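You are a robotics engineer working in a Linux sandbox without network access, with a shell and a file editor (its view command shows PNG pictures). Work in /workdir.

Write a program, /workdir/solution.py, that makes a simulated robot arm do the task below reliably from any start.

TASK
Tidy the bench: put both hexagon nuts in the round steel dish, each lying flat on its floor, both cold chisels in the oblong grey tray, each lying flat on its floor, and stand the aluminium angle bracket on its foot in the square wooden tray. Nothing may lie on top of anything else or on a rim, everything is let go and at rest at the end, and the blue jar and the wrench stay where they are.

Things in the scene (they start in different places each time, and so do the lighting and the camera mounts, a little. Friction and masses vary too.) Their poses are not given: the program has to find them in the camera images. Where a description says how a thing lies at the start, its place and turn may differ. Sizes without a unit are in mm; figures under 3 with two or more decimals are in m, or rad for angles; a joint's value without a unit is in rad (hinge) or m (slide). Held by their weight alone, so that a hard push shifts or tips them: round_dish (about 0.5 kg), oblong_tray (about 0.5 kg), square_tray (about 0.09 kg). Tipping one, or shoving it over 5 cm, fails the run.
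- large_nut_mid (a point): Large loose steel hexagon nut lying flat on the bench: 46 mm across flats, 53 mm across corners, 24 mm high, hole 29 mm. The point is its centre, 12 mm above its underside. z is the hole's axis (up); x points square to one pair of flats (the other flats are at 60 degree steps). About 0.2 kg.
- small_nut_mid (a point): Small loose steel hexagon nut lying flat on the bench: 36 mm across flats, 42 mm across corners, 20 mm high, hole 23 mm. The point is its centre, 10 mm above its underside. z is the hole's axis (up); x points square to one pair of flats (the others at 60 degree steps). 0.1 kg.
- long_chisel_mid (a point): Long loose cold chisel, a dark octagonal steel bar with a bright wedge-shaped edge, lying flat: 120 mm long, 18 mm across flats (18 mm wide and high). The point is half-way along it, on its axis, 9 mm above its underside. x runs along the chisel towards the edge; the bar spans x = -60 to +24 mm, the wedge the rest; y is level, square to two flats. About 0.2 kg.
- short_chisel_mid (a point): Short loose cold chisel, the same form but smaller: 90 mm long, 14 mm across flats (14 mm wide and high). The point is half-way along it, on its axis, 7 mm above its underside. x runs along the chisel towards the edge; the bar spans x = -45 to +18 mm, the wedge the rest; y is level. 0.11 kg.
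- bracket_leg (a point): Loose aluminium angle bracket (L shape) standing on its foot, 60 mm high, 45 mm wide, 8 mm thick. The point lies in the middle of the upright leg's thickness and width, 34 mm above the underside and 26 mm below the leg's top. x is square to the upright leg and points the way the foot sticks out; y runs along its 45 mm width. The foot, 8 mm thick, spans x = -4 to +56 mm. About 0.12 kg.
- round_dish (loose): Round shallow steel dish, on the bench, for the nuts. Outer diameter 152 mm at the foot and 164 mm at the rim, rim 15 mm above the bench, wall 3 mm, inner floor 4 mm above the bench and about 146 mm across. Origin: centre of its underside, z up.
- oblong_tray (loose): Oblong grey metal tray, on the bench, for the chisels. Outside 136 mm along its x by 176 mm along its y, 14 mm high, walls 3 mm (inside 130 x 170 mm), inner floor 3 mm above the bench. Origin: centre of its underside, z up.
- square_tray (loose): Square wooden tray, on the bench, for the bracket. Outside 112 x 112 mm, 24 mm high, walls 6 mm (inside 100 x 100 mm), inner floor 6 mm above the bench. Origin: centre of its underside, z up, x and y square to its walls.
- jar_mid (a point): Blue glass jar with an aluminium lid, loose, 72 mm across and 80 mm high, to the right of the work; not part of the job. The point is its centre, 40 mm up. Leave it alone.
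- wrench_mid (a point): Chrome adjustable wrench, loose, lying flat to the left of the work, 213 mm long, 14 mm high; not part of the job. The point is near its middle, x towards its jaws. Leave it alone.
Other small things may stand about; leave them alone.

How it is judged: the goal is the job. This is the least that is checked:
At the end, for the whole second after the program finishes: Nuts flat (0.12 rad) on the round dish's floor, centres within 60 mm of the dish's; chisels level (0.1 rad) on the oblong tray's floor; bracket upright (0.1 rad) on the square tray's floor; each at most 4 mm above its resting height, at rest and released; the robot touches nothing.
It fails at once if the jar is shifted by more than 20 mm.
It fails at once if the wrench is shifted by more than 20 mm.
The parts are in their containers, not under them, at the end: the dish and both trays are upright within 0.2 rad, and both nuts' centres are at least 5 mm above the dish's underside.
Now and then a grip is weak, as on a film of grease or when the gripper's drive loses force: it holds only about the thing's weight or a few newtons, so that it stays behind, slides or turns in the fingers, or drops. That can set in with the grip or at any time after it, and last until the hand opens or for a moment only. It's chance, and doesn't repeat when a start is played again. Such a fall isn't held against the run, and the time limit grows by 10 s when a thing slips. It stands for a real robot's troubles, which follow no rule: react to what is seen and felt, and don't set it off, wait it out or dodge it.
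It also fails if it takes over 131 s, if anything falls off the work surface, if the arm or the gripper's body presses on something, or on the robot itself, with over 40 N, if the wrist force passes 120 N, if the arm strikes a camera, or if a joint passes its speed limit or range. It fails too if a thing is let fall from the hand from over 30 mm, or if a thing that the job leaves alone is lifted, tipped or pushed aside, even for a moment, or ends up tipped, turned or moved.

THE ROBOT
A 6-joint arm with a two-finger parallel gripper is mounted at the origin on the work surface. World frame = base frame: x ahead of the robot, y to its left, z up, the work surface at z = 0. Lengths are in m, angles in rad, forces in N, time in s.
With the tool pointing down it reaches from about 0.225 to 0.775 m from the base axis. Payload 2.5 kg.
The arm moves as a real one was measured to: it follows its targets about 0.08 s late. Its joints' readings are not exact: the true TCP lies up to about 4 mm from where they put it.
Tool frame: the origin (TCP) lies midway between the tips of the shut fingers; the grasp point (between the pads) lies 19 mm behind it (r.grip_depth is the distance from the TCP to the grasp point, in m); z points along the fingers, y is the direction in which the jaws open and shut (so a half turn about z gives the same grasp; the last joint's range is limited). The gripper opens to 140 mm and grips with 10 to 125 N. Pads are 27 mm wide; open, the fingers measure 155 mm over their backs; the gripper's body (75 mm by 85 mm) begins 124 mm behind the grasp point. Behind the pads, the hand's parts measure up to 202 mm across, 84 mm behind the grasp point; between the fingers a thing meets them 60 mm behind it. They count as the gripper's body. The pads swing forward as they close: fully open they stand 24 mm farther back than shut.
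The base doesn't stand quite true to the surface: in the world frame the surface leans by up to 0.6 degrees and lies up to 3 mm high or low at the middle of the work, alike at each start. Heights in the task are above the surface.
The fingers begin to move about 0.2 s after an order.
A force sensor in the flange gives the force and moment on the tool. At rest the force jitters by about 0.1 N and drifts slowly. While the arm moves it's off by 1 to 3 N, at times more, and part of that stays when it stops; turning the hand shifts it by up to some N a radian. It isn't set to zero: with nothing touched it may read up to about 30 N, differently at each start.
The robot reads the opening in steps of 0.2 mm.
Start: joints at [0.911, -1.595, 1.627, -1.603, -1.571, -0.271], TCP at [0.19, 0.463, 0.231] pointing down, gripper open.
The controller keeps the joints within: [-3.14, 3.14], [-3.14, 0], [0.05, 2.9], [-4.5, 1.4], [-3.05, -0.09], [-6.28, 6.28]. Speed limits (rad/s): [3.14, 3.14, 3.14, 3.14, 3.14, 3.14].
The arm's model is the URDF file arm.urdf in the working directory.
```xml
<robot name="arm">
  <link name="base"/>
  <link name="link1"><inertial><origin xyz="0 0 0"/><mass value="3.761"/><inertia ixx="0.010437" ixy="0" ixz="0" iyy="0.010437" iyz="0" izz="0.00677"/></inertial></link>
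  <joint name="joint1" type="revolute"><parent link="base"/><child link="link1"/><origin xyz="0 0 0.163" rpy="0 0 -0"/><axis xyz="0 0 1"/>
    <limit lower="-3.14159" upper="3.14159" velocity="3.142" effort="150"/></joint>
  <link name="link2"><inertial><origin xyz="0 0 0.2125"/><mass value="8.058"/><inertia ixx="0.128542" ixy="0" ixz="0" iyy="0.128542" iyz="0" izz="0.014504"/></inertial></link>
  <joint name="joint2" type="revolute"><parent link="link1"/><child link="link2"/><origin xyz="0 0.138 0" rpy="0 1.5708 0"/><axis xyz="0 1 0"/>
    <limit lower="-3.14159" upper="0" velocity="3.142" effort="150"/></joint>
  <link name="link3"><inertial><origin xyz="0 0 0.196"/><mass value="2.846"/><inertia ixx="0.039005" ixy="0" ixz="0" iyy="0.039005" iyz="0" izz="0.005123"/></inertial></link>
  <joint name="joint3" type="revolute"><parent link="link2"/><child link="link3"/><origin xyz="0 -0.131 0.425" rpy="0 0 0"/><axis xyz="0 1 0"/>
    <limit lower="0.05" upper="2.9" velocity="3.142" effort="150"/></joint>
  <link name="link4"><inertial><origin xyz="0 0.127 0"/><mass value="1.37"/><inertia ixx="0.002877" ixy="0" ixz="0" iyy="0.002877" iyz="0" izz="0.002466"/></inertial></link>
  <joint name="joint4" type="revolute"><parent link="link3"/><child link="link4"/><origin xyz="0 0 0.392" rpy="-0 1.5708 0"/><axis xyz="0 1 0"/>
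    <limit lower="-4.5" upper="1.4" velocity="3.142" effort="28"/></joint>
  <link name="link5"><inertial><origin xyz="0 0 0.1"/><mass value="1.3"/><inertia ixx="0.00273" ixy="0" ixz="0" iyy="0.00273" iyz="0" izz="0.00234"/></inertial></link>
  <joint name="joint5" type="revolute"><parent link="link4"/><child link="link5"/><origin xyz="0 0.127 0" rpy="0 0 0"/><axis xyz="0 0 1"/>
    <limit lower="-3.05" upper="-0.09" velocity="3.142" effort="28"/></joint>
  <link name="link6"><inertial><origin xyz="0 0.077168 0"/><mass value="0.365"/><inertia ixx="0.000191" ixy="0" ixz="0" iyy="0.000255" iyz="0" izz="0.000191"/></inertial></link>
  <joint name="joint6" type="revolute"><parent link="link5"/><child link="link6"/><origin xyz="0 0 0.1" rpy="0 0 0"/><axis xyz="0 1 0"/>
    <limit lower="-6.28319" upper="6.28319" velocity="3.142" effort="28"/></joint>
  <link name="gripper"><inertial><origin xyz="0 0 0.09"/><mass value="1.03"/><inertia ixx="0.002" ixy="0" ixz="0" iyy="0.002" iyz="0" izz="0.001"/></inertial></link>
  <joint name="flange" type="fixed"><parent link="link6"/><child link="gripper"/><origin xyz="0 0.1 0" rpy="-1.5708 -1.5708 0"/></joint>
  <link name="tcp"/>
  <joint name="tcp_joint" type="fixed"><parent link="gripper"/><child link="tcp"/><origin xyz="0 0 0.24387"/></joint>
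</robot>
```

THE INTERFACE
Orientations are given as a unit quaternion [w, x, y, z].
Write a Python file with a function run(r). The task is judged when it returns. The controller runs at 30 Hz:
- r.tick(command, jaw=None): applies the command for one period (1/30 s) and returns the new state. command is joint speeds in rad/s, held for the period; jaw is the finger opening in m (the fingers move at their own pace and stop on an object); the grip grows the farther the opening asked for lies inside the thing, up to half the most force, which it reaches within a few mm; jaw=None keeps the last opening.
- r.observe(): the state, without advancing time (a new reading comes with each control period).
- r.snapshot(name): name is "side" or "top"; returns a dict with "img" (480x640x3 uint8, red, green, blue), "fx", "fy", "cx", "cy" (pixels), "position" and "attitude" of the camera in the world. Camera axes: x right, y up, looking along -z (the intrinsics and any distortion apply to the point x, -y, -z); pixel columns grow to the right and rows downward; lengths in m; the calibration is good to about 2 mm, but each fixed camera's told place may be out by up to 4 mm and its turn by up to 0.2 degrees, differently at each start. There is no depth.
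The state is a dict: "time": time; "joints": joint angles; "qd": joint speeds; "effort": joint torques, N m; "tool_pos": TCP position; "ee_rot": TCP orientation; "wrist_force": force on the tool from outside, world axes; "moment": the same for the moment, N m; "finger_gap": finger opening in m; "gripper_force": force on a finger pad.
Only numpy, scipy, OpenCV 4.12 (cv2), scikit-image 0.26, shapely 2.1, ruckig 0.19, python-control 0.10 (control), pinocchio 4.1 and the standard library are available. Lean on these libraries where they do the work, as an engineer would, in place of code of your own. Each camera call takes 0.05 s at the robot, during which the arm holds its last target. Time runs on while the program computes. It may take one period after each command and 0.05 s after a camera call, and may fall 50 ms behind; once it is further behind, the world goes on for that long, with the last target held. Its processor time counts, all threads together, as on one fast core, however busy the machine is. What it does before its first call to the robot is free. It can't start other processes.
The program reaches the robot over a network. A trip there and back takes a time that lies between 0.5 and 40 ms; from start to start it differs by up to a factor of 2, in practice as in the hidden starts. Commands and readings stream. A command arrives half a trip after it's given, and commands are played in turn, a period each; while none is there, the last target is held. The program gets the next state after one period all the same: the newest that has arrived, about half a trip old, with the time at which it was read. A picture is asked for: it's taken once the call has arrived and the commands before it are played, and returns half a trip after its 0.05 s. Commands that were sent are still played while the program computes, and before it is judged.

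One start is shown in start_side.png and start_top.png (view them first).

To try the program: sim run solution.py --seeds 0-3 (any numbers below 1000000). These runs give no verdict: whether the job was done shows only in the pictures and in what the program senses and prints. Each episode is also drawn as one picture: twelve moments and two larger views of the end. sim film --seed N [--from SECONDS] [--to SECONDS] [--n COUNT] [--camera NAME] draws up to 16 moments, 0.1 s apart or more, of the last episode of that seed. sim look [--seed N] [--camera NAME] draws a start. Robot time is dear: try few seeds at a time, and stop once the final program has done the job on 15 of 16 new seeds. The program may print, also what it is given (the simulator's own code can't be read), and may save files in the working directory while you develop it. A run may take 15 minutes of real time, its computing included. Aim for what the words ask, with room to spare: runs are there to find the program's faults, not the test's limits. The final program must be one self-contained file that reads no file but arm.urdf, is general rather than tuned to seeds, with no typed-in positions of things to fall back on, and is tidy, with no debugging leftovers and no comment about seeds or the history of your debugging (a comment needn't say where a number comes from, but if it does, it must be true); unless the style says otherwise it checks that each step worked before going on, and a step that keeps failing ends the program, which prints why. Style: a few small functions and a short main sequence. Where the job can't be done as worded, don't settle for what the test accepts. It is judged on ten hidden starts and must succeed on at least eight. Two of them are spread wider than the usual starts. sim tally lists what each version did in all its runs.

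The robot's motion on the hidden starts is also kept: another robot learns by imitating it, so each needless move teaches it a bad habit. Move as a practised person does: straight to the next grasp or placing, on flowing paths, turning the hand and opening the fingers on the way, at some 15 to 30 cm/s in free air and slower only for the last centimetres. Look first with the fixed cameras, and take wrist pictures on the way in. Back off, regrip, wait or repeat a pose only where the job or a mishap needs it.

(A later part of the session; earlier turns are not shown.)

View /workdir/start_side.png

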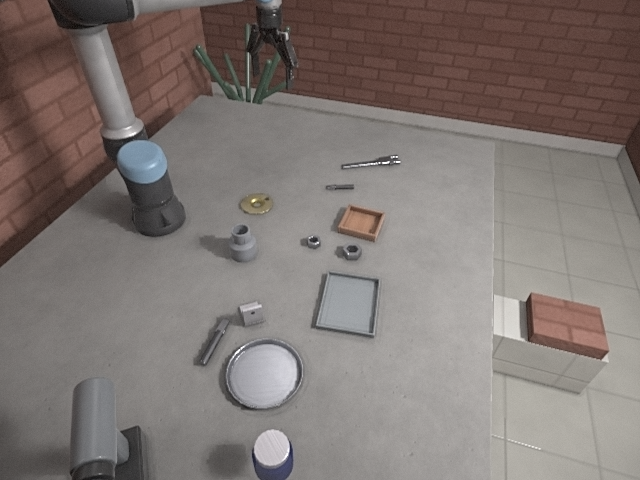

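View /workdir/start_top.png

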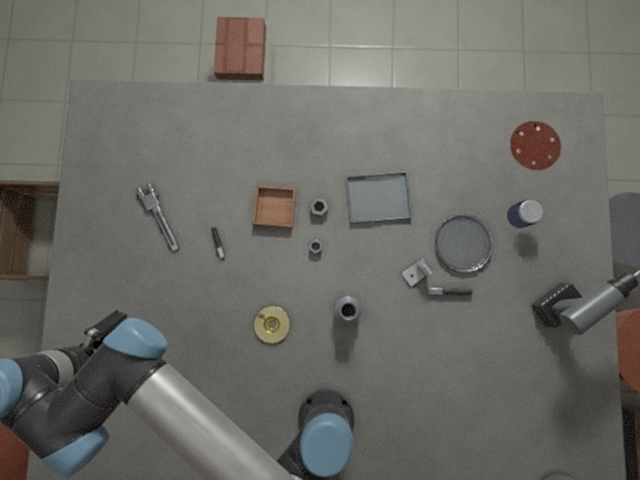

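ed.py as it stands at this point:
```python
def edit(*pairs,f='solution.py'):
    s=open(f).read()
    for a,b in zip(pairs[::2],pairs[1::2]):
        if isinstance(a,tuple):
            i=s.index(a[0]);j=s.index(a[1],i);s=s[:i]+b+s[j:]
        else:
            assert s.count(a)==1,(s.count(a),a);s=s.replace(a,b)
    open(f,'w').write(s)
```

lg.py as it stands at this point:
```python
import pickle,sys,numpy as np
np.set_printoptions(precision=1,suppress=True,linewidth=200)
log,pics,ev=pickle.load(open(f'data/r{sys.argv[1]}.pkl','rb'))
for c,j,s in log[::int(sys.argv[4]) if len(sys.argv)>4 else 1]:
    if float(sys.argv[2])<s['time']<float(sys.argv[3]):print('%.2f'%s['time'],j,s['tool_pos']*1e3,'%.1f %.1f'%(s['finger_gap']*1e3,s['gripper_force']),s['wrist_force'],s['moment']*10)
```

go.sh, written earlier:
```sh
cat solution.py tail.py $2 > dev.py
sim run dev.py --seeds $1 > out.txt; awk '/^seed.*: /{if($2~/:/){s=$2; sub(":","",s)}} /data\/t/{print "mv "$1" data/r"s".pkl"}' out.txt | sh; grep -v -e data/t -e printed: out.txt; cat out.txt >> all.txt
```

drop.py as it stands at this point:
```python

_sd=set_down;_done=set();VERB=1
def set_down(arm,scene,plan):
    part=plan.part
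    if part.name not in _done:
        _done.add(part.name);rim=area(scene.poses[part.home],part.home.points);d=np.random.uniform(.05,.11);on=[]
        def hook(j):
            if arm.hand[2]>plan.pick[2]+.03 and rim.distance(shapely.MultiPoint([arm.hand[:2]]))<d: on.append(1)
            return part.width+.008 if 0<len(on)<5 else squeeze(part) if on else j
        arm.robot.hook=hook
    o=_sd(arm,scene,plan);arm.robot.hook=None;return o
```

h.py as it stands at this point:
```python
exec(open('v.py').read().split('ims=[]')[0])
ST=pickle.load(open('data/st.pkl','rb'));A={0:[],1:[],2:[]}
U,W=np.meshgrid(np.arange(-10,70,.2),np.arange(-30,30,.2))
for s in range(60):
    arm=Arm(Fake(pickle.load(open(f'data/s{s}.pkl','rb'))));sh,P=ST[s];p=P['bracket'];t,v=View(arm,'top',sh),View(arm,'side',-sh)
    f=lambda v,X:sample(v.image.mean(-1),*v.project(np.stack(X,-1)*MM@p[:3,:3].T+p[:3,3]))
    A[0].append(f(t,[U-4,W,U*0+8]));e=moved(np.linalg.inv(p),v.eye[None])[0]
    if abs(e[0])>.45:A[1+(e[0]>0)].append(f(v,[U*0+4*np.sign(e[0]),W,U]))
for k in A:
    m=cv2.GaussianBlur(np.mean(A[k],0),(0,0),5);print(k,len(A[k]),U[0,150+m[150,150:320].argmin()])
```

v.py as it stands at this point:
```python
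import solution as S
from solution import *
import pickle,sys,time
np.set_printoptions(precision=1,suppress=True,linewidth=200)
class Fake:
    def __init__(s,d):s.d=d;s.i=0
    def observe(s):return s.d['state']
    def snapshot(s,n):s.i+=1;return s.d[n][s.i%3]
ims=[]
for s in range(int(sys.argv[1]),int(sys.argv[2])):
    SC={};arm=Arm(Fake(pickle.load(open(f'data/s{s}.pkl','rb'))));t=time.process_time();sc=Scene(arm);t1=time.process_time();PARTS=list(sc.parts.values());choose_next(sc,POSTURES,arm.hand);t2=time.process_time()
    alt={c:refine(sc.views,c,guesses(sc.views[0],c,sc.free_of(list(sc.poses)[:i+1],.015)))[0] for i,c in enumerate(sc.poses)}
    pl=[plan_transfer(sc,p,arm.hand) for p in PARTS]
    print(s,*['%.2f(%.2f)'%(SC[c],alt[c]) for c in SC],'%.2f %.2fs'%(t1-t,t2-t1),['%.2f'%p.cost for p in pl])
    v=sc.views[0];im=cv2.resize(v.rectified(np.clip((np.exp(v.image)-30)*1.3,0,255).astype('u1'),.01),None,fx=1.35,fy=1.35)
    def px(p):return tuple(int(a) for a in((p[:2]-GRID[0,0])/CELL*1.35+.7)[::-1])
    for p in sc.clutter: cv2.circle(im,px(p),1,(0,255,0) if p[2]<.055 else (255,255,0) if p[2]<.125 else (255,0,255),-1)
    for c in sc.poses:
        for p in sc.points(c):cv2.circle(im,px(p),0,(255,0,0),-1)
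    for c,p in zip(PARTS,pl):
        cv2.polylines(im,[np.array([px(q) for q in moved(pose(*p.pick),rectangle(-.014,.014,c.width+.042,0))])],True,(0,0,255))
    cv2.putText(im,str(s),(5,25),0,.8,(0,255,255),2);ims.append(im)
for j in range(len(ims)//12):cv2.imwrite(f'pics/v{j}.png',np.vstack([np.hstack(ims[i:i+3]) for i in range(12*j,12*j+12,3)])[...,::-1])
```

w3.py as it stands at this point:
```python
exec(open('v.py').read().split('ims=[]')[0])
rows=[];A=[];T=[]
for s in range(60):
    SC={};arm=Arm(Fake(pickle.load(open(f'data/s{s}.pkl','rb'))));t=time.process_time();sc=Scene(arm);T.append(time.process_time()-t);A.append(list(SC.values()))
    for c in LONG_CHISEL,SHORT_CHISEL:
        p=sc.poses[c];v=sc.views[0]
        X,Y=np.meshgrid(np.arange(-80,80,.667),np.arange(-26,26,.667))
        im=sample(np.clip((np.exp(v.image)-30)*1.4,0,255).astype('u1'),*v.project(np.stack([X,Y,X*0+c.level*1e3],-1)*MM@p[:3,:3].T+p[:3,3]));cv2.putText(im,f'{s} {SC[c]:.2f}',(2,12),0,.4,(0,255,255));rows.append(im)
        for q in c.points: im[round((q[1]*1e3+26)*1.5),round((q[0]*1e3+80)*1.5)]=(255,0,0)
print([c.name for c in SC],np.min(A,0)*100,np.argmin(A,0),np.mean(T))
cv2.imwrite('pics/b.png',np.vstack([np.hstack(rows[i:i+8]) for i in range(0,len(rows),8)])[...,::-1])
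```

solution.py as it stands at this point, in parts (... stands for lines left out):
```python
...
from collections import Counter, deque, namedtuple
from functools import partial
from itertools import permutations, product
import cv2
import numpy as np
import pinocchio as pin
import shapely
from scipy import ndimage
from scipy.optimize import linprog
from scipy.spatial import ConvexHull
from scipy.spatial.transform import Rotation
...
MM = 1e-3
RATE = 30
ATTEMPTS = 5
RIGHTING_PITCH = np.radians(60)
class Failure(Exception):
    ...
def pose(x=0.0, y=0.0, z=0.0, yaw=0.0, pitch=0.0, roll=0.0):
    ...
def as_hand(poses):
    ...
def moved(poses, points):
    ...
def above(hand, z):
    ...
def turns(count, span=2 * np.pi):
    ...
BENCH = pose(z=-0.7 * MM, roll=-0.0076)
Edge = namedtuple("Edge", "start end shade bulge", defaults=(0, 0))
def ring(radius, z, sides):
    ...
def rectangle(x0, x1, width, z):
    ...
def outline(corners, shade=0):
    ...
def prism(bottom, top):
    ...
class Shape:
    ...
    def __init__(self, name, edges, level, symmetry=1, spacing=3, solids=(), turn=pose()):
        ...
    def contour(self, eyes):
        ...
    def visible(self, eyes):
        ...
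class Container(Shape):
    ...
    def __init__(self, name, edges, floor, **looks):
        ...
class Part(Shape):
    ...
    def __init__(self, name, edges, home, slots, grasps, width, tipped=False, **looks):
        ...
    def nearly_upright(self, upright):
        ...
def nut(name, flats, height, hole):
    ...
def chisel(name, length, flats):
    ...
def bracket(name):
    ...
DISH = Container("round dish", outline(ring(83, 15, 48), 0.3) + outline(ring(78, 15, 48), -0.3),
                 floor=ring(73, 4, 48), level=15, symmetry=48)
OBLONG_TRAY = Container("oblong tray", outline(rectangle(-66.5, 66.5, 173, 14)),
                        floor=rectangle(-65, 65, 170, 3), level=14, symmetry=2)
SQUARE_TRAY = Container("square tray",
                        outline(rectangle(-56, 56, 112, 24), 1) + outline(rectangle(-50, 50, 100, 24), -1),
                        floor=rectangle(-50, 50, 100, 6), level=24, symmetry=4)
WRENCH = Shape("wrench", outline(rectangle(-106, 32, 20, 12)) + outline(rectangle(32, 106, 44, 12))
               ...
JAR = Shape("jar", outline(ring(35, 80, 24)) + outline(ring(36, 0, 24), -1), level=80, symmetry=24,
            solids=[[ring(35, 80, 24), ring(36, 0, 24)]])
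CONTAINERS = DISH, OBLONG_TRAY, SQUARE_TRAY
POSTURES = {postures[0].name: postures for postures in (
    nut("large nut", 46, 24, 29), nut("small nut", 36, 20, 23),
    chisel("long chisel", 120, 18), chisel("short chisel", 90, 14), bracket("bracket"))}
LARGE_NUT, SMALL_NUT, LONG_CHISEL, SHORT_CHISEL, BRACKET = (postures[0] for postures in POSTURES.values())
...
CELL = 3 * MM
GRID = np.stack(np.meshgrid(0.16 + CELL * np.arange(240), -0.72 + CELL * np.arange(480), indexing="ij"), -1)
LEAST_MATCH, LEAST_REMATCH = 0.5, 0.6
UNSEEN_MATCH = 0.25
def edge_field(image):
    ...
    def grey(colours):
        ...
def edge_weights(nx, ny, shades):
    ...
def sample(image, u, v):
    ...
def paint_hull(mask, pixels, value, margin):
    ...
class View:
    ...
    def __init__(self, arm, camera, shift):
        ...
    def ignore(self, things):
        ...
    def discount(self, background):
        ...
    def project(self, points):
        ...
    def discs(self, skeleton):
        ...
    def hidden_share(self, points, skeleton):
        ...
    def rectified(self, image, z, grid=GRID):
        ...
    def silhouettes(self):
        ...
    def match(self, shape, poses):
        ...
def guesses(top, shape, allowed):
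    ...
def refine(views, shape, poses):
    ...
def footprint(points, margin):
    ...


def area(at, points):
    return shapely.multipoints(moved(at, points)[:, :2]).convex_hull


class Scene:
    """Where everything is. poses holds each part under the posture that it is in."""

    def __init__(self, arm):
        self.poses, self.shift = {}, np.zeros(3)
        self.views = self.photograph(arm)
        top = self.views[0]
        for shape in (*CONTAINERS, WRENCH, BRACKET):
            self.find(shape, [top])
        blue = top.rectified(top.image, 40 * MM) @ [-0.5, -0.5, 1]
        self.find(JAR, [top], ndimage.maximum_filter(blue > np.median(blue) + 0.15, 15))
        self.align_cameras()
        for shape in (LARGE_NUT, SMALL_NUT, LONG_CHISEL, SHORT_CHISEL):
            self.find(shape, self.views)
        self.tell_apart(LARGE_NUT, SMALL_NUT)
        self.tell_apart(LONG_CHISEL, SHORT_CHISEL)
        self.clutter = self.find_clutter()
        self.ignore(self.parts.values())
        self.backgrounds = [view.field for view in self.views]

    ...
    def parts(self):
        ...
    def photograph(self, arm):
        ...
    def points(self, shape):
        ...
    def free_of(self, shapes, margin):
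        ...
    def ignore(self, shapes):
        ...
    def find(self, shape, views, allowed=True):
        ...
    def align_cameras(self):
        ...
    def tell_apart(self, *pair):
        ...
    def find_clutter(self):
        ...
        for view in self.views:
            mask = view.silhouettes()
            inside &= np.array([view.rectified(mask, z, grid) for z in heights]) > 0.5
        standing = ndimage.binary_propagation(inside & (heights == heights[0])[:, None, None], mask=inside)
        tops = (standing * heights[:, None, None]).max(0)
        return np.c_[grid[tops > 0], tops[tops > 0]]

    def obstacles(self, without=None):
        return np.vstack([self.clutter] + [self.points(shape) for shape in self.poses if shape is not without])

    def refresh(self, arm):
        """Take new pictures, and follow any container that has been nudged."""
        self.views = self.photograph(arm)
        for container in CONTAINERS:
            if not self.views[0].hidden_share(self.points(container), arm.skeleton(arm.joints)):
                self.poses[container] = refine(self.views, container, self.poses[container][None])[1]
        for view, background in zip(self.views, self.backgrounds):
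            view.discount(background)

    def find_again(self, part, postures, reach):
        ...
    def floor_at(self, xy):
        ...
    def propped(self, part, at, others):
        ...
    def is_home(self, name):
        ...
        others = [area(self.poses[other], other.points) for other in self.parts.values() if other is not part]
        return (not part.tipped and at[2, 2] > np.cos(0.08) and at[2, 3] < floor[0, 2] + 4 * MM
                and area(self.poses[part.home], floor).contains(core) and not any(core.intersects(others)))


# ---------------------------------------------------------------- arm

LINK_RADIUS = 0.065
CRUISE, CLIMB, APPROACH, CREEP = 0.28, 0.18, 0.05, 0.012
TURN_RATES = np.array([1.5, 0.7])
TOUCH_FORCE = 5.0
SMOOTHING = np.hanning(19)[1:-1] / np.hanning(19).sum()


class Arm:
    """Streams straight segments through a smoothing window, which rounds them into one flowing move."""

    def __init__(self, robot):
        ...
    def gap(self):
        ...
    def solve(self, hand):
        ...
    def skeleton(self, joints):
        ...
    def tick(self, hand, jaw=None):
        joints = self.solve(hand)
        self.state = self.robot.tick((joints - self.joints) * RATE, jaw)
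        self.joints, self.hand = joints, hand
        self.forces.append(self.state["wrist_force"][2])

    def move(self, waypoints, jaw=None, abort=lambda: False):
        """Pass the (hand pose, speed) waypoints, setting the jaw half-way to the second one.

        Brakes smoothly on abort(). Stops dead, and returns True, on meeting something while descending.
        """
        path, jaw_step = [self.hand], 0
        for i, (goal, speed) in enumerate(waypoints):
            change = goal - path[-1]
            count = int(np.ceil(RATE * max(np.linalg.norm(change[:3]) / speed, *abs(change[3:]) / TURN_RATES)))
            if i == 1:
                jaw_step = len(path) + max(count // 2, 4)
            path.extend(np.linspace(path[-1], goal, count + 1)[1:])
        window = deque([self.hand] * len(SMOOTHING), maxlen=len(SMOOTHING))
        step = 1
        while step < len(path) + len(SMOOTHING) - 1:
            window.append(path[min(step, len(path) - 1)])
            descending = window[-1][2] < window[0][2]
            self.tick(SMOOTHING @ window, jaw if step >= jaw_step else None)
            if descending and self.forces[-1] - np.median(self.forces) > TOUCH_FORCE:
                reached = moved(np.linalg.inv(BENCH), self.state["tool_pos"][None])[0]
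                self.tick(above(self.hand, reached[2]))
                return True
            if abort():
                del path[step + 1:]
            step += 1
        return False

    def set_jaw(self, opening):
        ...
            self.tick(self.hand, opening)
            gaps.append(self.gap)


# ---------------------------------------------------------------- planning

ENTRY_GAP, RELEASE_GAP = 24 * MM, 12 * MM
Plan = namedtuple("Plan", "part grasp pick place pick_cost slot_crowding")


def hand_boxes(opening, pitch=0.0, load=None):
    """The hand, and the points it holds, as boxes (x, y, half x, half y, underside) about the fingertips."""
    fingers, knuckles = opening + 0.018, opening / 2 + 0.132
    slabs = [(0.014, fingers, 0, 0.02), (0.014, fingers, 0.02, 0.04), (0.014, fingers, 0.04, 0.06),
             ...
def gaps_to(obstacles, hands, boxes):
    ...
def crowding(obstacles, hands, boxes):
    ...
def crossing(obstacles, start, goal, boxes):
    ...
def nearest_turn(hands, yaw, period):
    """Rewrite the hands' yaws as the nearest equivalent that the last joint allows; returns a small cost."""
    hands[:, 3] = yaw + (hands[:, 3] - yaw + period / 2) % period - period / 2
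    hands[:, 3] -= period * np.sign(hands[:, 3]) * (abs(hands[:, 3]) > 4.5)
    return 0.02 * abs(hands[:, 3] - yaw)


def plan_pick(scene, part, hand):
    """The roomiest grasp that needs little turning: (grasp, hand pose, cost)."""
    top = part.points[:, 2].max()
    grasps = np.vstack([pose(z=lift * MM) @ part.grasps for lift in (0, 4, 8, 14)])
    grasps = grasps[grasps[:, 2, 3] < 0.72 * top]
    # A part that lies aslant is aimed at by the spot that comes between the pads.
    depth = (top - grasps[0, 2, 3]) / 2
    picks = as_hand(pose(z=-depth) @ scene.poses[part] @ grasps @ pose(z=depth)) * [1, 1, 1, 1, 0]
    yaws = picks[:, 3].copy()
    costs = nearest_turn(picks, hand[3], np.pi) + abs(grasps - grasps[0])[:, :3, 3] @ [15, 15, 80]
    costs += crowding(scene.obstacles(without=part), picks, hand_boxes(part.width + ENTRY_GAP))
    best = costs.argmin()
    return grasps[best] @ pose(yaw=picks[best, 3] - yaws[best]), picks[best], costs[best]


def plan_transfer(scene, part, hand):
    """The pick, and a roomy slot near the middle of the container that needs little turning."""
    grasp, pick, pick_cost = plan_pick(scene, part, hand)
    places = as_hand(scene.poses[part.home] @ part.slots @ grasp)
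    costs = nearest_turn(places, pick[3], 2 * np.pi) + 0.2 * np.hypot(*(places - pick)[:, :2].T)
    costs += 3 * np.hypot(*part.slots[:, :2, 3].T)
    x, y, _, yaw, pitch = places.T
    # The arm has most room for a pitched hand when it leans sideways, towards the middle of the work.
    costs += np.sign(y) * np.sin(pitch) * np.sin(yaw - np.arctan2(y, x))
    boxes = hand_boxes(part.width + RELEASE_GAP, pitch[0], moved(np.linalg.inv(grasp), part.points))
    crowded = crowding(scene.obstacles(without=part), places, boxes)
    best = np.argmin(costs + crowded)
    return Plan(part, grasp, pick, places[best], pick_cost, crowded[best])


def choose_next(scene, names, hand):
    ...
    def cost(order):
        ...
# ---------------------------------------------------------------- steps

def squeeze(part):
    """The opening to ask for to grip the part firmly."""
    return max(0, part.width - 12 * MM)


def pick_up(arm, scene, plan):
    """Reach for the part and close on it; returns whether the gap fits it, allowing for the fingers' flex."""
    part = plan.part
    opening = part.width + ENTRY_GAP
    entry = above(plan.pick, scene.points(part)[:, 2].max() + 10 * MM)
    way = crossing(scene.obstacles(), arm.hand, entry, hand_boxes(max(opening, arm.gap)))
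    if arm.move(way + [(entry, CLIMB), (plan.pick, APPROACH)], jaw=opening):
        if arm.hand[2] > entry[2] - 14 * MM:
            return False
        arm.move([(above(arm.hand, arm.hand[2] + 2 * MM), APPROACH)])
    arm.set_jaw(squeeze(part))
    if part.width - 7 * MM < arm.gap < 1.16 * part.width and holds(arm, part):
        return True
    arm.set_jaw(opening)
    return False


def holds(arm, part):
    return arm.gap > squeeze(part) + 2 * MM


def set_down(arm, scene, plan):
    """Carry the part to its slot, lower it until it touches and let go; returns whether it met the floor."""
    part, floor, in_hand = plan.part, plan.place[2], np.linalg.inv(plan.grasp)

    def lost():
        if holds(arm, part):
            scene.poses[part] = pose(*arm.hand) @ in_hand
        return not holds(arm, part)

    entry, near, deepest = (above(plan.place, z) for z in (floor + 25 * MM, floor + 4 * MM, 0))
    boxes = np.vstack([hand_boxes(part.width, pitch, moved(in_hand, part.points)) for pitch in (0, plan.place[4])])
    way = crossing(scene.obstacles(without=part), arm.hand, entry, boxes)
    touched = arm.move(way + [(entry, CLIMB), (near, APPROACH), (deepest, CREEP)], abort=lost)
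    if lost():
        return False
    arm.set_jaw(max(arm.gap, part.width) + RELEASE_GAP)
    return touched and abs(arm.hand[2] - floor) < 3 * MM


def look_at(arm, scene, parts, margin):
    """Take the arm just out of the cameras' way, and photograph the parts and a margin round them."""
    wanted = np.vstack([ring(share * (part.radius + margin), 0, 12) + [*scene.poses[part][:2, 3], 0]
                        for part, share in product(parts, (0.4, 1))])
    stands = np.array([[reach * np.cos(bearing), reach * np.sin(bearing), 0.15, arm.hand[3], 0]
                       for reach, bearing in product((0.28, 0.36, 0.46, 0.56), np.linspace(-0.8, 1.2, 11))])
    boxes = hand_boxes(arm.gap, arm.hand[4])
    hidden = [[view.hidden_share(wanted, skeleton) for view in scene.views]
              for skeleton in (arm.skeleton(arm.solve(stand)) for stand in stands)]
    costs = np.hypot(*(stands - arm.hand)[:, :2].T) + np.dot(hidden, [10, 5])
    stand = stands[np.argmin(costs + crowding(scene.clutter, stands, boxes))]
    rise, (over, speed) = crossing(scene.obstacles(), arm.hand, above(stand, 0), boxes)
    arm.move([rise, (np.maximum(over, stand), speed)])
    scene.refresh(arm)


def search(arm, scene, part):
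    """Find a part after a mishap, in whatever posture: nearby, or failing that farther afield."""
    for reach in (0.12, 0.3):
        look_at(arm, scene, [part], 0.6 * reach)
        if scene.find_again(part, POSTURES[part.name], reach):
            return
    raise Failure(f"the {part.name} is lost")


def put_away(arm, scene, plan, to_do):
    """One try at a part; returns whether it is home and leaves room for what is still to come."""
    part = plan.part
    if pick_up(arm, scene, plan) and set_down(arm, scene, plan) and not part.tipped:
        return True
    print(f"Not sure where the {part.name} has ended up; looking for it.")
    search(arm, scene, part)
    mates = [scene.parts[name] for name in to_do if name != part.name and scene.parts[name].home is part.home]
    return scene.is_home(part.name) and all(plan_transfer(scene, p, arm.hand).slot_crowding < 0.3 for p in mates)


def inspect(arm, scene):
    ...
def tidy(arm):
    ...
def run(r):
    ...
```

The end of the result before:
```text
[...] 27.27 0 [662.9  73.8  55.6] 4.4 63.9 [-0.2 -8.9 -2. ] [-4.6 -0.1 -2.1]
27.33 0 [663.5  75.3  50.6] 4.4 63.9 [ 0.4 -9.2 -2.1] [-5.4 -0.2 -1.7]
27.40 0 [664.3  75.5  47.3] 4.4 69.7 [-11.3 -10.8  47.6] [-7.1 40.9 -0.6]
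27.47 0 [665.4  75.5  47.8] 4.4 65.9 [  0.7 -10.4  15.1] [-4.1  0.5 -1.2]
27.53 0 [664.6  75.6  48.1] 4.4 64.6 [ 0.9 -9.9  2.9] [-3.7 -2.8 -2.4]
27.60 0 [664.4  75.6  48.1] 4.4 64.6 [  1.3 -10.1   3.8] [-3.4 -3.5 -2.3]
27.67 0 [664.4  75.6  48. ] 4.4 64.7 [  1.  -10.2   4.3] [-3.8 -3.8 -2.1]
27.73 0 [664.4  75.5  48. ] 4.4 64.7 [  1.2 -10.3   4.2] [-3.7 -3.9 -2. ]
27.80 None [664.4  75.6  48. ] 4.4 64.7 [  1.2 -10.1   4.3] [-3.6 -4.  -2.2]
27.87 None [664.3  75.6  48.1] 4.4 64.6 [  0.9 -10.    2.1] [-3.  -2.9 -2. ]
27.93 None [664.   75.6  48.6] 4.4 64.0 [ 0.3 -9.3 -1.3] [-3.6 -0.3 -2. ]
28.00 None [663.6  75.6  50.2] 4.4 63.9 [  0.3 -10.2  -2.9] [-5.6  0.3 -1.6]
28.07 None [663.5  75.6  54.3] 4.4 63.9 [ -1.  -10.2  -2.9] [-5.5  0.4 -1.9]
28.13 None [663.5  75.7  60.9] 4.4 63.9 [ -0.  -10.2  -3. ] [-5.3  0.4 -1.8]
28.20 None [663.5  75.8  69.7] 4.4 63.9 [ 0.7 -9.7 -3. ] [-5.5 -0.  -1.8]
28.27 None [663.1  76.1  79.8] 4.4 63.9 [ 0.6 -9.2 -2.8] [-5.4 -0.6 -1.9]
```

```bash
cd /workdir; python3 - <<'E'
from ed import edit
edit(("def plan_pick","def plan_transfer"),'''def plan_pick(scene, part, hand):
    """The roomiest grasp that needs little turning and has not missed before: (grasp, hand pose, cost)."""
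    top = part.points[:, 2].max()
    grasps = np.vstack([pose(z=lift * MM) @ part.grasps for lift in (0, 4, 8, 14)])
    grasps, offsets = map(np.array, zip(*product(grasps[grasps[:, 2, 3] < 0.72 * top], SIDESTEPS)))
    # A part that lies aslant is aimed at by the spot that comes between the pads.
    depth = (top - grasps[0, 2, 3]) / 2
    aims = grasps @ [pose(0, offset, depth) for offset in offsets]
    picks = as_hand(pose(z=-depth) @ scene.poses[part] @ aims) * [1, 1, 1, 1, 0]
    yaws = picks[:, 3].copy()
    costs = nearest_turn(picks, hand[3], np.pi) + abs(grasps - grasps[0])[:, :3, 3] @ [15, 15, 80] + 50 * abs(offsets)
    costs += crowding(scene.obstacles(without=part), picks, hand_boxes(part.width + ENTRY_GAP))
    for miss in scene.misses:
        costs += 2 * (np.hypot(*(picks - miss)[:, :2].T) < 3.5 * MM)
    best = costs.argmin()
    return grasps[best] @ pose(yaw=picks[best, 3] - yaws[best]), picks[best], costs[best]


''',
"Plan = namedtuple","SIDESTEPS = np.array([0, -4, 4, -8, 8]) * MM  # off centre along the jaws, to get a finger past a neighbour\nPlan = namedtuple",
"self.poses, self.shift = {}, np.zeros(3)","self.poses, self.misses, self.shift = {}, [], np.zeros(3)",
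'"""Where everything is. poses holds each part under the posture that it is in."""','"""Where everything is (each part under the posture it is in), and where the hand has missed."""',
("def pick_up","def set_down"),'''def holds(arm, part):
    return arm.gap > squeeze(part) + 2 * MM


def release(arm, opening):
    arm.set_jaw(opening)
    if arm.gap < opening - 0.75 * RELEASE_GAP and arm.state["gripper_force"] > GRIP_FORCE:
        raise Failure("the fingers do not open")


def pick_up(arm, scene, plan):
    """Reach for the part and close on it; returns whether the gap fits it, allowing for the fingers' flex."""
    part = plan.part
    opening, top = part.width + ENTRY_GAP, scene.points(part)[:, 2].max()
    entry = above(plan.pick, top + 10 * MM)
    way = crossing(scene.obstacles(), arm.hand, entry, hand_boxes(max(opening, arm.gap)))
    if arm.move(way + [(entry, CLIMB), (plan.pick, APPROACH)], jaw=opening):
        if arm.hand[2] > top - 4 * MM:
            return False
        arm.move([(above(arm.hand, arm.hand[2] + 2 * MM), APPROACH)])
    arm.set_jaw(squeeze(part))
    if holds(arm, part) and part.width - 7 * MM < arm.gap < 1.16 * part.width:
        return True
    release(arm, opening)
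    return False


''',
"    arm.set_jaw(max(arm.gap, part.width) + RELEASE_GAP)","    release(arm, max(arm.gap, part.width) + RELEASE_GAP)",
"TOUCH_FORCE = 5.0","TOUCH_FORCE, GRIP_FORCE = 5.0, 30.0",
("    if pick_up(arm, scene, plan) and","    search(arm, scene, part)\n    mates"),'''    if not pick_up(arm, scene, plan):
        print(f"Missed the {part.name}.")
        scene.misses.append(plan.pick)
    elif not set_down(arm, scene, plan):
        print(f"The {part.name} slipped, or did not meet the floor as expected.")
    elif not part.tipped:
        return True
''')
edit("squeeze(part) if on else j","squeeze(part) if len(on)==5 else j",f='drop.py')
E
cat > tip.py <<'E'

_pa=put_away;_done=set();VERB=1
def put_away(arm,scene,plan,to_do):
    p=plan.part
    if p.name not in _done:
        _done.add(p.name)
        if p is BRACKET:
            q=POSTURES[p.name][3];scene.poses[q]=scene.poses.pop(p)@pose(-.004,yaw=np.pi);plan=plan_transfer(scene,q,arm.hand)
        elif p.home is DISH:
            x,y=plan.place[:2];h=np.array([[x,y,.026,np.arctan2(y,x)-np.sign(y)*np.pi/2,1.2]]);y0=h[0,3];nearest_turn(h,plan.pick[3],np.pi);h[0,4]*=np.cos(h[0,3]-y0)
            plan=plan._replace(place=h[0])
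    return _pa(arm,scene,plan,to_do)
E
OMP_NUM_THREADS=1 python3 - <<'E'
exec(open('v.py').read().split('ims=[]')[0])
ST=pickle.load(open('data/st.pkl','rb'))
from multiprocessing import Pool
def job(s):
    arm=Arm(Fake(pickle.load(open(f'data/s{s}.pkl','rb'))));sc=Scene(arm)
    d={k.name:round(np.hypot(*(v-ST[s][1][k.name])[:2,3])*1e3) for k,v in sc.poses.items() if k is not JAR}
    o=[(k,v) for k,v in d.items() if v>4];todo=list(POSTURES);h=arm.hand
    while todo:
        p=choose_next(sc,todo,h);todo.remove(p.part.name)
        if p.pick_cost>.15 or p.slot_crowding>.1:
            off=(np.linalg.inv(sc.poses[p.part]@p.grasp)@pose(*p.pick))[1,3];cl=sc.clutter;sc.clutter=cl[:0];c2=plan_pick(sc,p.part,h)[2];sc.clutter=cl
            o.append('%s %.2f (%.2f) %.2f off %.0f z %.0f'%(p.part.name,p.pick_cost,c2,p.slot_crowding,off*1e3,p.pick[2]*1e3))
        h=p.place;sc.poses[p.part]=pose(*h)@np.linalg.inv(p.grasp)
    if not -.6<sc.poses[JAR][1,3]<-.4:o.append('JAR')
    return o
for s,o in enumerate(Pool(4).map(job,range(60))):
    if o:print(s,o)
E
sh go.sh 8-9 tip.py; sh go.sh 7 drop.py | grep -v slipped
```

```text
2 [('oblong tray', 8)]
3 [('short chisel', 7)]
5 [('oblong tray', 5), ('long chisel', 5)]
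8 ['bracket 0.78 (0.01) 0.00 off -8 z 22']
16 [('oblong tray', 5)]
20 [('oblong tray', 5), 'bracket 0.21 (0.02) 0.00 off 0 z 22']
34 [('long chisel', 7)]
35 [('short chisel', 668)]
42 ['bracket 0.56 (0.01) 0.00 off -8 z 22']
48 [('short chisel', 6)]
49 [('long chisel', 6)]
52 ['JAR']
55 ['short chisel 0.18 (0.01) 0.00 off 0 z 3']
seed 8: stopped at 79.23 s: the force at the wrist passed 120 N (79.23 s, 4.95 s of it while the program computed)
  peaks (forces smoothed over 0.04 s; joint_speed as a share of its limit): {'wrist_N': 122.88, 'joint_speed': 0.83}
    4.2 pick_up small nut True gap 32.8 dz 0.0 cost 0.01 0.00 
    8.7 set_down small nut True gap 48.0 dz -2.6 cost 0.01 0.00 
    12.4 pick_up long chisel True gap 14.0 dz 0.0 cost 0.02 0.00 
    15.7 set_down long chisel True gap 30.0 dz 0.7 cost 0.02 0.00 
    18.4 pick_up large nut True gap 43.1 dz 0.0 cost 0.00 0.00 
    25.9 set_down large nut True gap 58.0 dz -1.9 cost 0.00 0.00 
    29.8 pick_up short chisel True gap 9.7 dz 0.0 cost 0.01 0.00 
    32.6 set_down short chisel True gap 26.1 dz -2.6 cost 0.01 0.00 WEAK
    37.1 pick_up bracket True gap 42.7 dz 0.0 cost 0.02 4.43 
    41.1 set_down bracket True gap 56.9 dz -0.1 cost 0.02 4.43 
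    44.0 find bracket True 3 [1.08 0.46 0.52 1.35] [-2 -9] z6 tilt0.00 OUT
    48.0 pick_up bracket True gap 42.6 dz 0.0 cost 0.00 4.43 
    51.7 set_down bracket False gap 56.9 dz 7.0 cost 0.00 4.43 WEAK
    The bracket slipped, or did not meet the floor as expected.
    54.6 find bracket True 0 [1.37 0.53 0.49 1.04] [ -2 -18] z6 tilt0.00 home
    56.5 find large nut False 0 [0.23] [0 0] z23 tilt1.20 OUT
    57.5 find large nut True 1 [0.32 0.64] [ 28 -22] z4 tilt0.00 OUT
    57.5 find small nut False 0 [0.22] [0 0] z22 tilt1.20 OUT
    58.8 find small nut True 1 [0.32 0.74] [ 10 -22] z4 tilt0.00 OUT
    long chisel [-2 -2] 1.37 ; short chisel [-2  0] 1.25 ; bracket [0 0] 1.37 ; 62.6 pick_up small nut True gap 36.7 dz 0.0 cost 0.28 0.04 
    66.2 set_down small nut True gap 53.5 dz -3.0 cost 0.28 0.04 
    69.0 find small nut True 0 [0.88 0.46] [  6 -25] z4 tilt0.00 home
    72.0 pick_up small nut True gap 32.8 dz 0.0 cost 0.07 0.00 
    73.7 set_down small nut True gap 48.0 dz 0.5 cost 0.07 0.00 
    76.7 pick_up large nut True gap 48.2 dz 0.0 cost 0.08 0.32 
    79.0 set_down large nut False gap 65.2 dz 37.3 cost 0.08 0.32 
    The large nut slipped, or did not meet the floor as expected.
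seed 9: ran (79.31 s, 7.04 s of it while the program computed)
  peaks (forces smoothed over 0.04 s; joint_speed as a share of its limit): {'wrist_N': 18.22, 'joint_speed': 0.79}
    4.4 pick_up large nut True gap 43.1 dz 0.0 cost 0.00 0.00 
    8.6 set_down large nut True gap 58.0 dz 0.6 cost 0.00 0.00 
    12.7 pick_up bracket True gap 42.7 dz 0.0 cost 0.01 4.43 
    17.0 set_down bracket True gap 56.9 dz 0.6 cost 0.01 4.43 
    19.7 find bracket True 3 [0.88 0.39 0.43 1.03] [-1 -6] z6 tilt0.00 OUT
    23.1 pick_up small nut True gap 32.8 dz 0.0 cost 0.01 0.00 
    26.6 set_down small nut False gap 48.0 dz 15.9 cost 0.01 0.00 
    The small nut slipped, or did not meet the floor as expected.
    29.5 find small nut True 1 [0.3  0.74] [20 19] z4 tilt0.00 OUT
    32.5 pick_up small nut True gap 36.8 dz 0.0 cost 0.09 0.04 
    36.2 set_down small nut True gap 53.5 dz 0.1 cost 0.09 0.04 
    39.2 find small nut False 1 [0.2 0.2] [0 0] z13 tilt1.05 OUT
    41.0 find small nut True 0 [1.09 0.49] [-16   8] z4 tilt0.00 home
    43.8 pick_up short chisel True gap 9.7 dz 0.0 cost 0.02 0.00 
    46.5 set_down short chisel True gap 26.1 dz 0.3 cost 0.02 0.00 
    48.9 pick_up long chisel True gap 14.0 dz 0.0 cost 0.02 0.00 
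    51.4 set_down long chisel True gap 30.0 dz 0.4 cost 0.02 0.00 
    54.8 pick_up bracket True gap 42.7 dz 0.0 cost 0.01 4.43 
    58.8 set_down bracket True gap 56.9 dz -0.2 cost 0.01 4.43 
    61.6 find bracket True 0 [1.01 0.51 0.39 0.8 ] [-1 -9] z6 tilt0.00 home
    63.6 find large nut False 0 [0.21] [0 0] z26 tilt1.20 OUT
    64.6 find large nut True 1 [0.3 0.8] [-1 31] z4 tilt0.00 OUT
    long chisel [ 0 -3] 1.08 ; short chisel [ 0 -1] 0.90 ; small nut [0 0] 1.11 ; bracket [0 0] 1.01 ; 69.2 pick_up large nut True gap 48.5 dz 0.0 cost 0.00 0.03 
    73.3 set_down large nut True gap 65.1 dz -0.2 cost 0.00 0.03 
    76.0 find large nut True 0 [1.16 0.56] [11 23] z4 tilt0.00 home
    long chisel [0 0] 1.08 ; short chisel [0 0] 0.91 ; small nut [0 0] 1.11 ; bracket [0 0] 1.00 ; large nut [0 0] 1.16 ; Done: all five parts are seen in their containers.
seed 8 drawn, picture: /workdir/pics/film_87_8.png
seed 9 drawn, picture: /workdir/pics/film_87_9.png
2 run
seed 7: ran (83.15 s, 8.07 s of it while the program computed)
  peaks (forces smoothed over 0.04 s; joint_speed as a share of its limit): {'wrist_N': 20.63, 'joint_speed': 0.56}
    4.7 pick_up short chisel True gap 9.5 dz 0.0 cost 0.01 0.00 
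    7.2 set_down short chisel False gap 2.0 dz 34.2 cost 0.01 0.00 WEAK
    9.2 find short chisel True 2 [0.66 0.69 0.7  0.66] [-9 53] z8 tilt0.21 OUT
    12.4 pick_up long chisel True gap 14.0 dz 0.0 cost 0.01 0.00 
    14.3 set_down long chisel False gap 5.9 dz 15.3 cost 0.01 0.00 WEAK
    16.5 find long chisel True 3 [0.84 0.83 0.77 0.97] [-3 14] z3 tilt0.00 OUT
    19.9 pick_up small nut True gap 32.8 dz 0.0 cost 0.01 0.00 
    22.8 set_down small nut False gap 24.0 dz 21.8 cost 0.01 0.00 WEAK
    24.6 find small nut True 0 [1.1  0.61] [-26  45] z0 tilt0.00 OUT
    27.4 pick_up bracket True gap 6.1 dz 0.0 cost 0.00 0.00 
    30.3 set_down bracket False gap 0.0 dz 21.8 cost 0.00 0.00 WEAK
    32.6 find bracket True 2 [0.67 0.57 0.75 0.69] [ -8 -40] z0 tilt0.00 OUT
    36.3 pick_up bracket True gap 5.0 dz 0.0 cost 0.00 1.64 
    40.2 set_down bracket True gap 20.0 dz 2.7 cost 0.00 1.64 WEAK
    43.0 find bracket True 0 [1.05 0.39 0.38 0.79] [ -4 -18] z6 tilt0.00 home
    47.9 pick_up short chisel False gap 38.1 dz 4.8 cost 0.00 0.00 
    Missed the short chisel.
    50.0 find short chisel True 0 [0.99 0.87 0.93 0.83] [15 18] z0 tilt0.00 OUT
    53.1 pick_up short chisel True gap 9.5 dz 0.0 cost 0.02 0.00 
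    55.5 set_down short chisel True gap 26.1 dz 0.4 cost 0.02 0.00 
    58.1 pick_up large nut True gap 43.1 dz 0.0 cost 0.00 0.00 
    59.9 set_down large nut False gap 34.0 dz 16.9 cost 0.00 0.00 WEAK
    61.7 find large nut True 0 [0.97 0.34] [12 45] z10 tilt0.47 OUT
    64.7 pick_up large nut True gap 46.6 dz 0.0 cost 0.55 0.00 
    66.5 set_down large nut False gap 58.0 dz 9.6 cost 0.55 0.00 WEAK
    68.3 find large nut True 0 [1.29 0.39] [-3 -5] z4 tilt0.00 home
    71.0 pick_up small nut True gap 32.6 dz 0.0 cost 0.78 0.00 
    73.7 set_down small nut True gap 48.0 dz 0.6 cost 0.78 0.00 
    76.8 pick_up long chisel True gap 13.9 dz 0.0 cost 0.58 0.00 
    78.6 set_down long chisel True gap 30.0 dz 0.3 cost 0.58 0.00 
    long chisel [-2  0] 1.18 ; small nut [-4 -1] 1.14 ; bracket [ 0 -1] 1.05 ; short chisel [-1  0] 1.10 ; large nut [0 0] 1.30 ; Done: all five parts are seen in their containers.
seed 7 drawn, picture: /workdir/pics/film_88_7.png
1 run
```

```bash
cd /workdir; python3 lg.py 8 77.8 79.3 2; sim film --seed 8 --from 77 --to 79.2 --n 6; python3 - <<'E'
import pickle,numpy as np
np.set_printoptions(precision=2,suppress=True)
log,_,_=pickle.load(open('data/r8.pkl','rb'))
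for t in (8.6,25.8,41,51.6,66.1,78,78.4,78.9):
    s=min(log,key=lambda l:abs(l[2]['time']-t))[2];print(t,s['joints'],s['tool_pos'])
exec(open('v.py').read().split('ims=[]')[0])
sc=Scene(Arm(Fake(pickle.load(open(f'data/s52.pkl','rb')))));print(sc.poses[JAR][:3,3]*100,pickle.load(open('data/st.pkl','rb'))[52][1]['jar'][:3,3]*100)
E
```

```text
77.85 None [622.2 325.2  65. ] 48.2 62.4 [ 5.8 -0.6  0.7] [-7.7 -7.3  1.1]
77.92 None [621.  325.6  65. ] 48.2 62.4 [ 5.9 -0.3 -0. ] [-8.4 -8.   1.4]
77.98 None [619.9 326.1  65. ] 48.2 62.4 [ 5.8 -0.2  0.5] [-8.9 -9.   1.2]
78.05 None [618.7 326.6  65. ] 48.2 62.4 [ 6.2 -0.1  0.1] [ -9.4 -10.2   1.2]
78.12 None [617.6 327.1  65. ] 48.2 62.4 [ 6.6 -0.6 -0.2] [ -9.8 -11.4   1.2]
78.18 None [616.4 327.5  65.1] 48.2 62.4 [ 5.4  0.  -0.9] [ -9.8 -12.5   1.2]
78.25 None [615.3 328.   65.1] 48.2 62.4 [ 6.8 -0.3 -0.4] [-10.3 -13.8   1.4]
78.32 None [614.2 328.5  65.1] 48.2 62.4 [ 5.9 -0.1 -0.8] [-10.3 -14.7   1.2]
78.38 None [613.1 329.   65.2] 48.2 62.4 [ 5.8 -0.3 -1.4] [-10.4 -15.6   1.2]
78.45 None [612.  329.4  65.3] 48.2 62.4 [ 5.8  0.5 -1.2] [-10.4 -16.6   1.4]
78.52 None [611.  330.   65.4] 48.2 62.4 [ 5.8  1.2 -0.2] [ -9.8 -17.8   0.7]
78.58 None [606.5 330.1  62.5] 48.2 62.5 [ 8.3 -0.1  2.6] [ -7.8 -18.   -0.6]
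78.65 None [595.2 329.6  45.7] 48.2 62.4 [ 9.9  2.3 -9.7] [-13.  -35.   -4.1]
78.72 0.06511622476544557 [590.6 329.5  39.3] 48.2 62.4 [  9.7   3.1 -17.7] [-17.5 -43.5  -3.3]
78.78 0.06511622476544557 [586.5 329.6  40.3] 48.2 62.5 [ 5.7  2.3 -0.6] [ -8.4 -18.4   1.2]
78.85 0.06511622476544557 [582.  329.   34.8] 48.2 62.5 [13.5  1.1  3.7] [ -6.8 -23.3  -4.2]
78.92 0.06511622476544557 [562.7 328.7  24.7] 62.2 59.9 [ 26.4  12.3 103.7] [107.5 277.1 -44. ]
78.98 0.06511622476544557 [561.2 328.   26.1] 65.1 10.9 [ 5.4 -1.7 28.6] [11.5 57.7 10.5]
79.05 0.06511622476544557 [545.4 327.7  21.6] 65.2 74.9 [ 42.7   4.1 142.2] [123. 369. -38.]
79.12 None [530.1 326.3  23.8] 65.2 35.1 [-1.9  6.4 55.9] [ 56.6 190.1 -19. ]
79.18 None [535.2 325.7  23.4] 65.2 25.9 [-15.9  -4.1  48.1] [ 31.2 152.4  27.3]
picture: /workdir/pics/part_0_8.png
8.6 [-0.13 -0.73  1.31 -1.16 -0.74 -2.69] [0.55 0.32 0.02]
25.8 [-0.09 -0.61  1.09 -1.08 -0.7  -2.65] [0.61 0.34 0.02]
41 [-0.66 -1.09  1.87 -1.66 -0.72 -2.41] [0.56 0.06 0.02]
51.6 [-0.66 -1.1   1.87 -1.64 -0.72  0.73] [0.56 0.06 0.03]
66.1 [-0.19 -1.02  1.87 -1.95 -0.6   1.02] [0.55 0.32 0.01]
78 [ 0.11 -0.86  1.08 -1.46 -1.21  3.96] [0.62 0.33 0.07]
78.4 [ 0.08 -0.6   0.67 -1.   -1.13  3.67] [0.61 0.33 0.07]
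78.9 [ 0.08 -0.17  0.06 -0.45 -1.13  3.48] [0.57 0.33 0.03]
[ 51.1 -61.9   0. ] [ 51.1 -61.9   0. ]
```

```bash
cd /workdir; python3 - <<'E'
from ed import edit
edit("    costs += crowding(scene.obstacles(without=part), picks, hand_boxes(part.width + ENTRY_GAP))\n",'''    boxes = hand_boxes(part.width + ENTRY_GAP)
    # Clutter right beside a part is often just the part's shadow, so it counts less.
    costs += crowding(scene.known(without=part), picks, boxes) + 0.15 * np.tanh(crowding(scene.clutter, picks, boxes))
''',
("    def obstacles(","    def refresh"),'''    def known(self, without=None):
        return np.vstack([self.points(shape) for shape in self.poses if shape is not without])

    def obstacles(self, without=None):
        return np.vstack([self.clutter, self.known(without)])

''',
("    costs += 3 * np.hypot","    crowded = "),'''    costs += 3 * np.hypot(*part.slots[:, :2, 3].T) + leaning_cost(pick, places)
    boxes = hand_boxes(part.width + RELEASE_GAP, places[0, 4], moved(np.linalg.inv(grasp), part.points))
''',
"def plan_transfer",'''def leaning_cost(pick, places):
    """A pitched hand should lean sideways, towards the middle of the work, and keep the wrist in reach."""
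    x, y, _, yaw, pitch = np.moveaxis(np.linspace(pick, places, 12), -1, 0)
    tip, lean = x + 1j * y, np.sin(pitch) * np.exp(1j * yaw)
    wrist = abs(tip + WRIST_LENGTH * lean)
    strain = abs(lean) * abs(wrist - wrist.clip(*WRIST_REACH))
    return np.sign(y[-1]) * np.imag(lean * abs(tip) / tip)[-1] + 500 * strain.max(0)


def plan_transfer''',
"LINK_RADIUS = 0.065\n","LINK_RADIUS, WRIST_LENGTH, WRIST_REACH = 0.065, 0.344, (0.38, 0.82)\n",
"TURN_RATES = np.array([1.5, 0.7])","TURN_RATES, MOST_JOINT_SPEED = np.array([1.5, 0.55]), 2.9",
"        self.state = self.robot.tick((joints - self.joints) * RATE, jaw)\n",'''        speeds = (joints - self.joints) * RATE
        if abs(speeds).max() > MOST_JOINT_SPEED:
            raise Failure("the move is beyond the arm's reach")
        self.state = self.robot.tick(speeds, jaw)
''',
"*abs(change[3:]) / TURN_RATES)","np.hypot(*change[3:] / TURN_RATES))")
E
cat > w5.py <<'E'
exec(open('v.py').read().split('ims=[]')[0])
ST=pickle.load(open('data/st.pkl','rb'));rows=[]
def R(i,z): return rectangle(i-68,68-i,176-2*i,z)
box=[R(0,0),R(0,14)]
B=Shape('',prism(*box)+outline(R(3,14)),14,2,7,[box]);C=Shape('',outline(R(0,14))+outline(R(3,14)),14,2,7);E=[]
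for s in range(60):
    arm=Arm(Fake(pickle.load(open(f'data/s{s}.pkl','rb'))));sh,P=ST[s];p0=P['oblong tray'];V=View(arm,'top',sh),View(arm,'side',-sh)
    st=np.array([pose(x,y)@p0 for x in(-.004,0,.004) for y in (-.008,-.004,0,.004,.008)])
    ps=[refine(v,c,st)[1] for v,c in((V,OBLONG_TRAY),(V,B),(V[:1],OBLONG_TRAY),(V[1:],OBLONG_TRAY),(V[1:],B))];E.append([(p-ps[1])[:2,3]*1e3 for p in ps])
    if abs(E[-1][0]).max()>2.5 and len(rows)<20:
      for p in ps[:2]:
        Y,X=np.meshgrid(np.arange(-110,110,.5),np.arange(-85,85,.5))
        im=sample(np.clip((np.exp(V[0].image)-60)*2,0,255).astype('u1'),*V[0].project(np.stack([X,Y,X*0+14],-1)*MM@p[:3,:3].T+p[:3,3]));rows.append(im)
        for q in OBLONG_TRAY.points: cv2.circle(im,(round((q[1]*1e3+110)*2),round((q[0]*1e3+85)*2)),1,(255,0,0),-1)
print(np.mean(E,0),np.std(E,0));rows+=[rows[0]*0]*(-len(rows)%4)
cv2.imwrite('pics/b.png',np.vstack([np.hstack(rows[i:i+4]) for i in range(0,len(rows),4)])[...,::-1])
E
python3 w5.py
```

View /workdir/pics/b.png

```text
[[-0.4 -0.8]
 [ 0.   0. ]
 [-0.5  2.4]
 [-0.7 -0.8]
 [-0.9 -0.3]] [[0.7 0.8]
 [0.  0. ]
 [0.8 5.7]
 [1.8 1.1]
 [1.9 0.9]]
```

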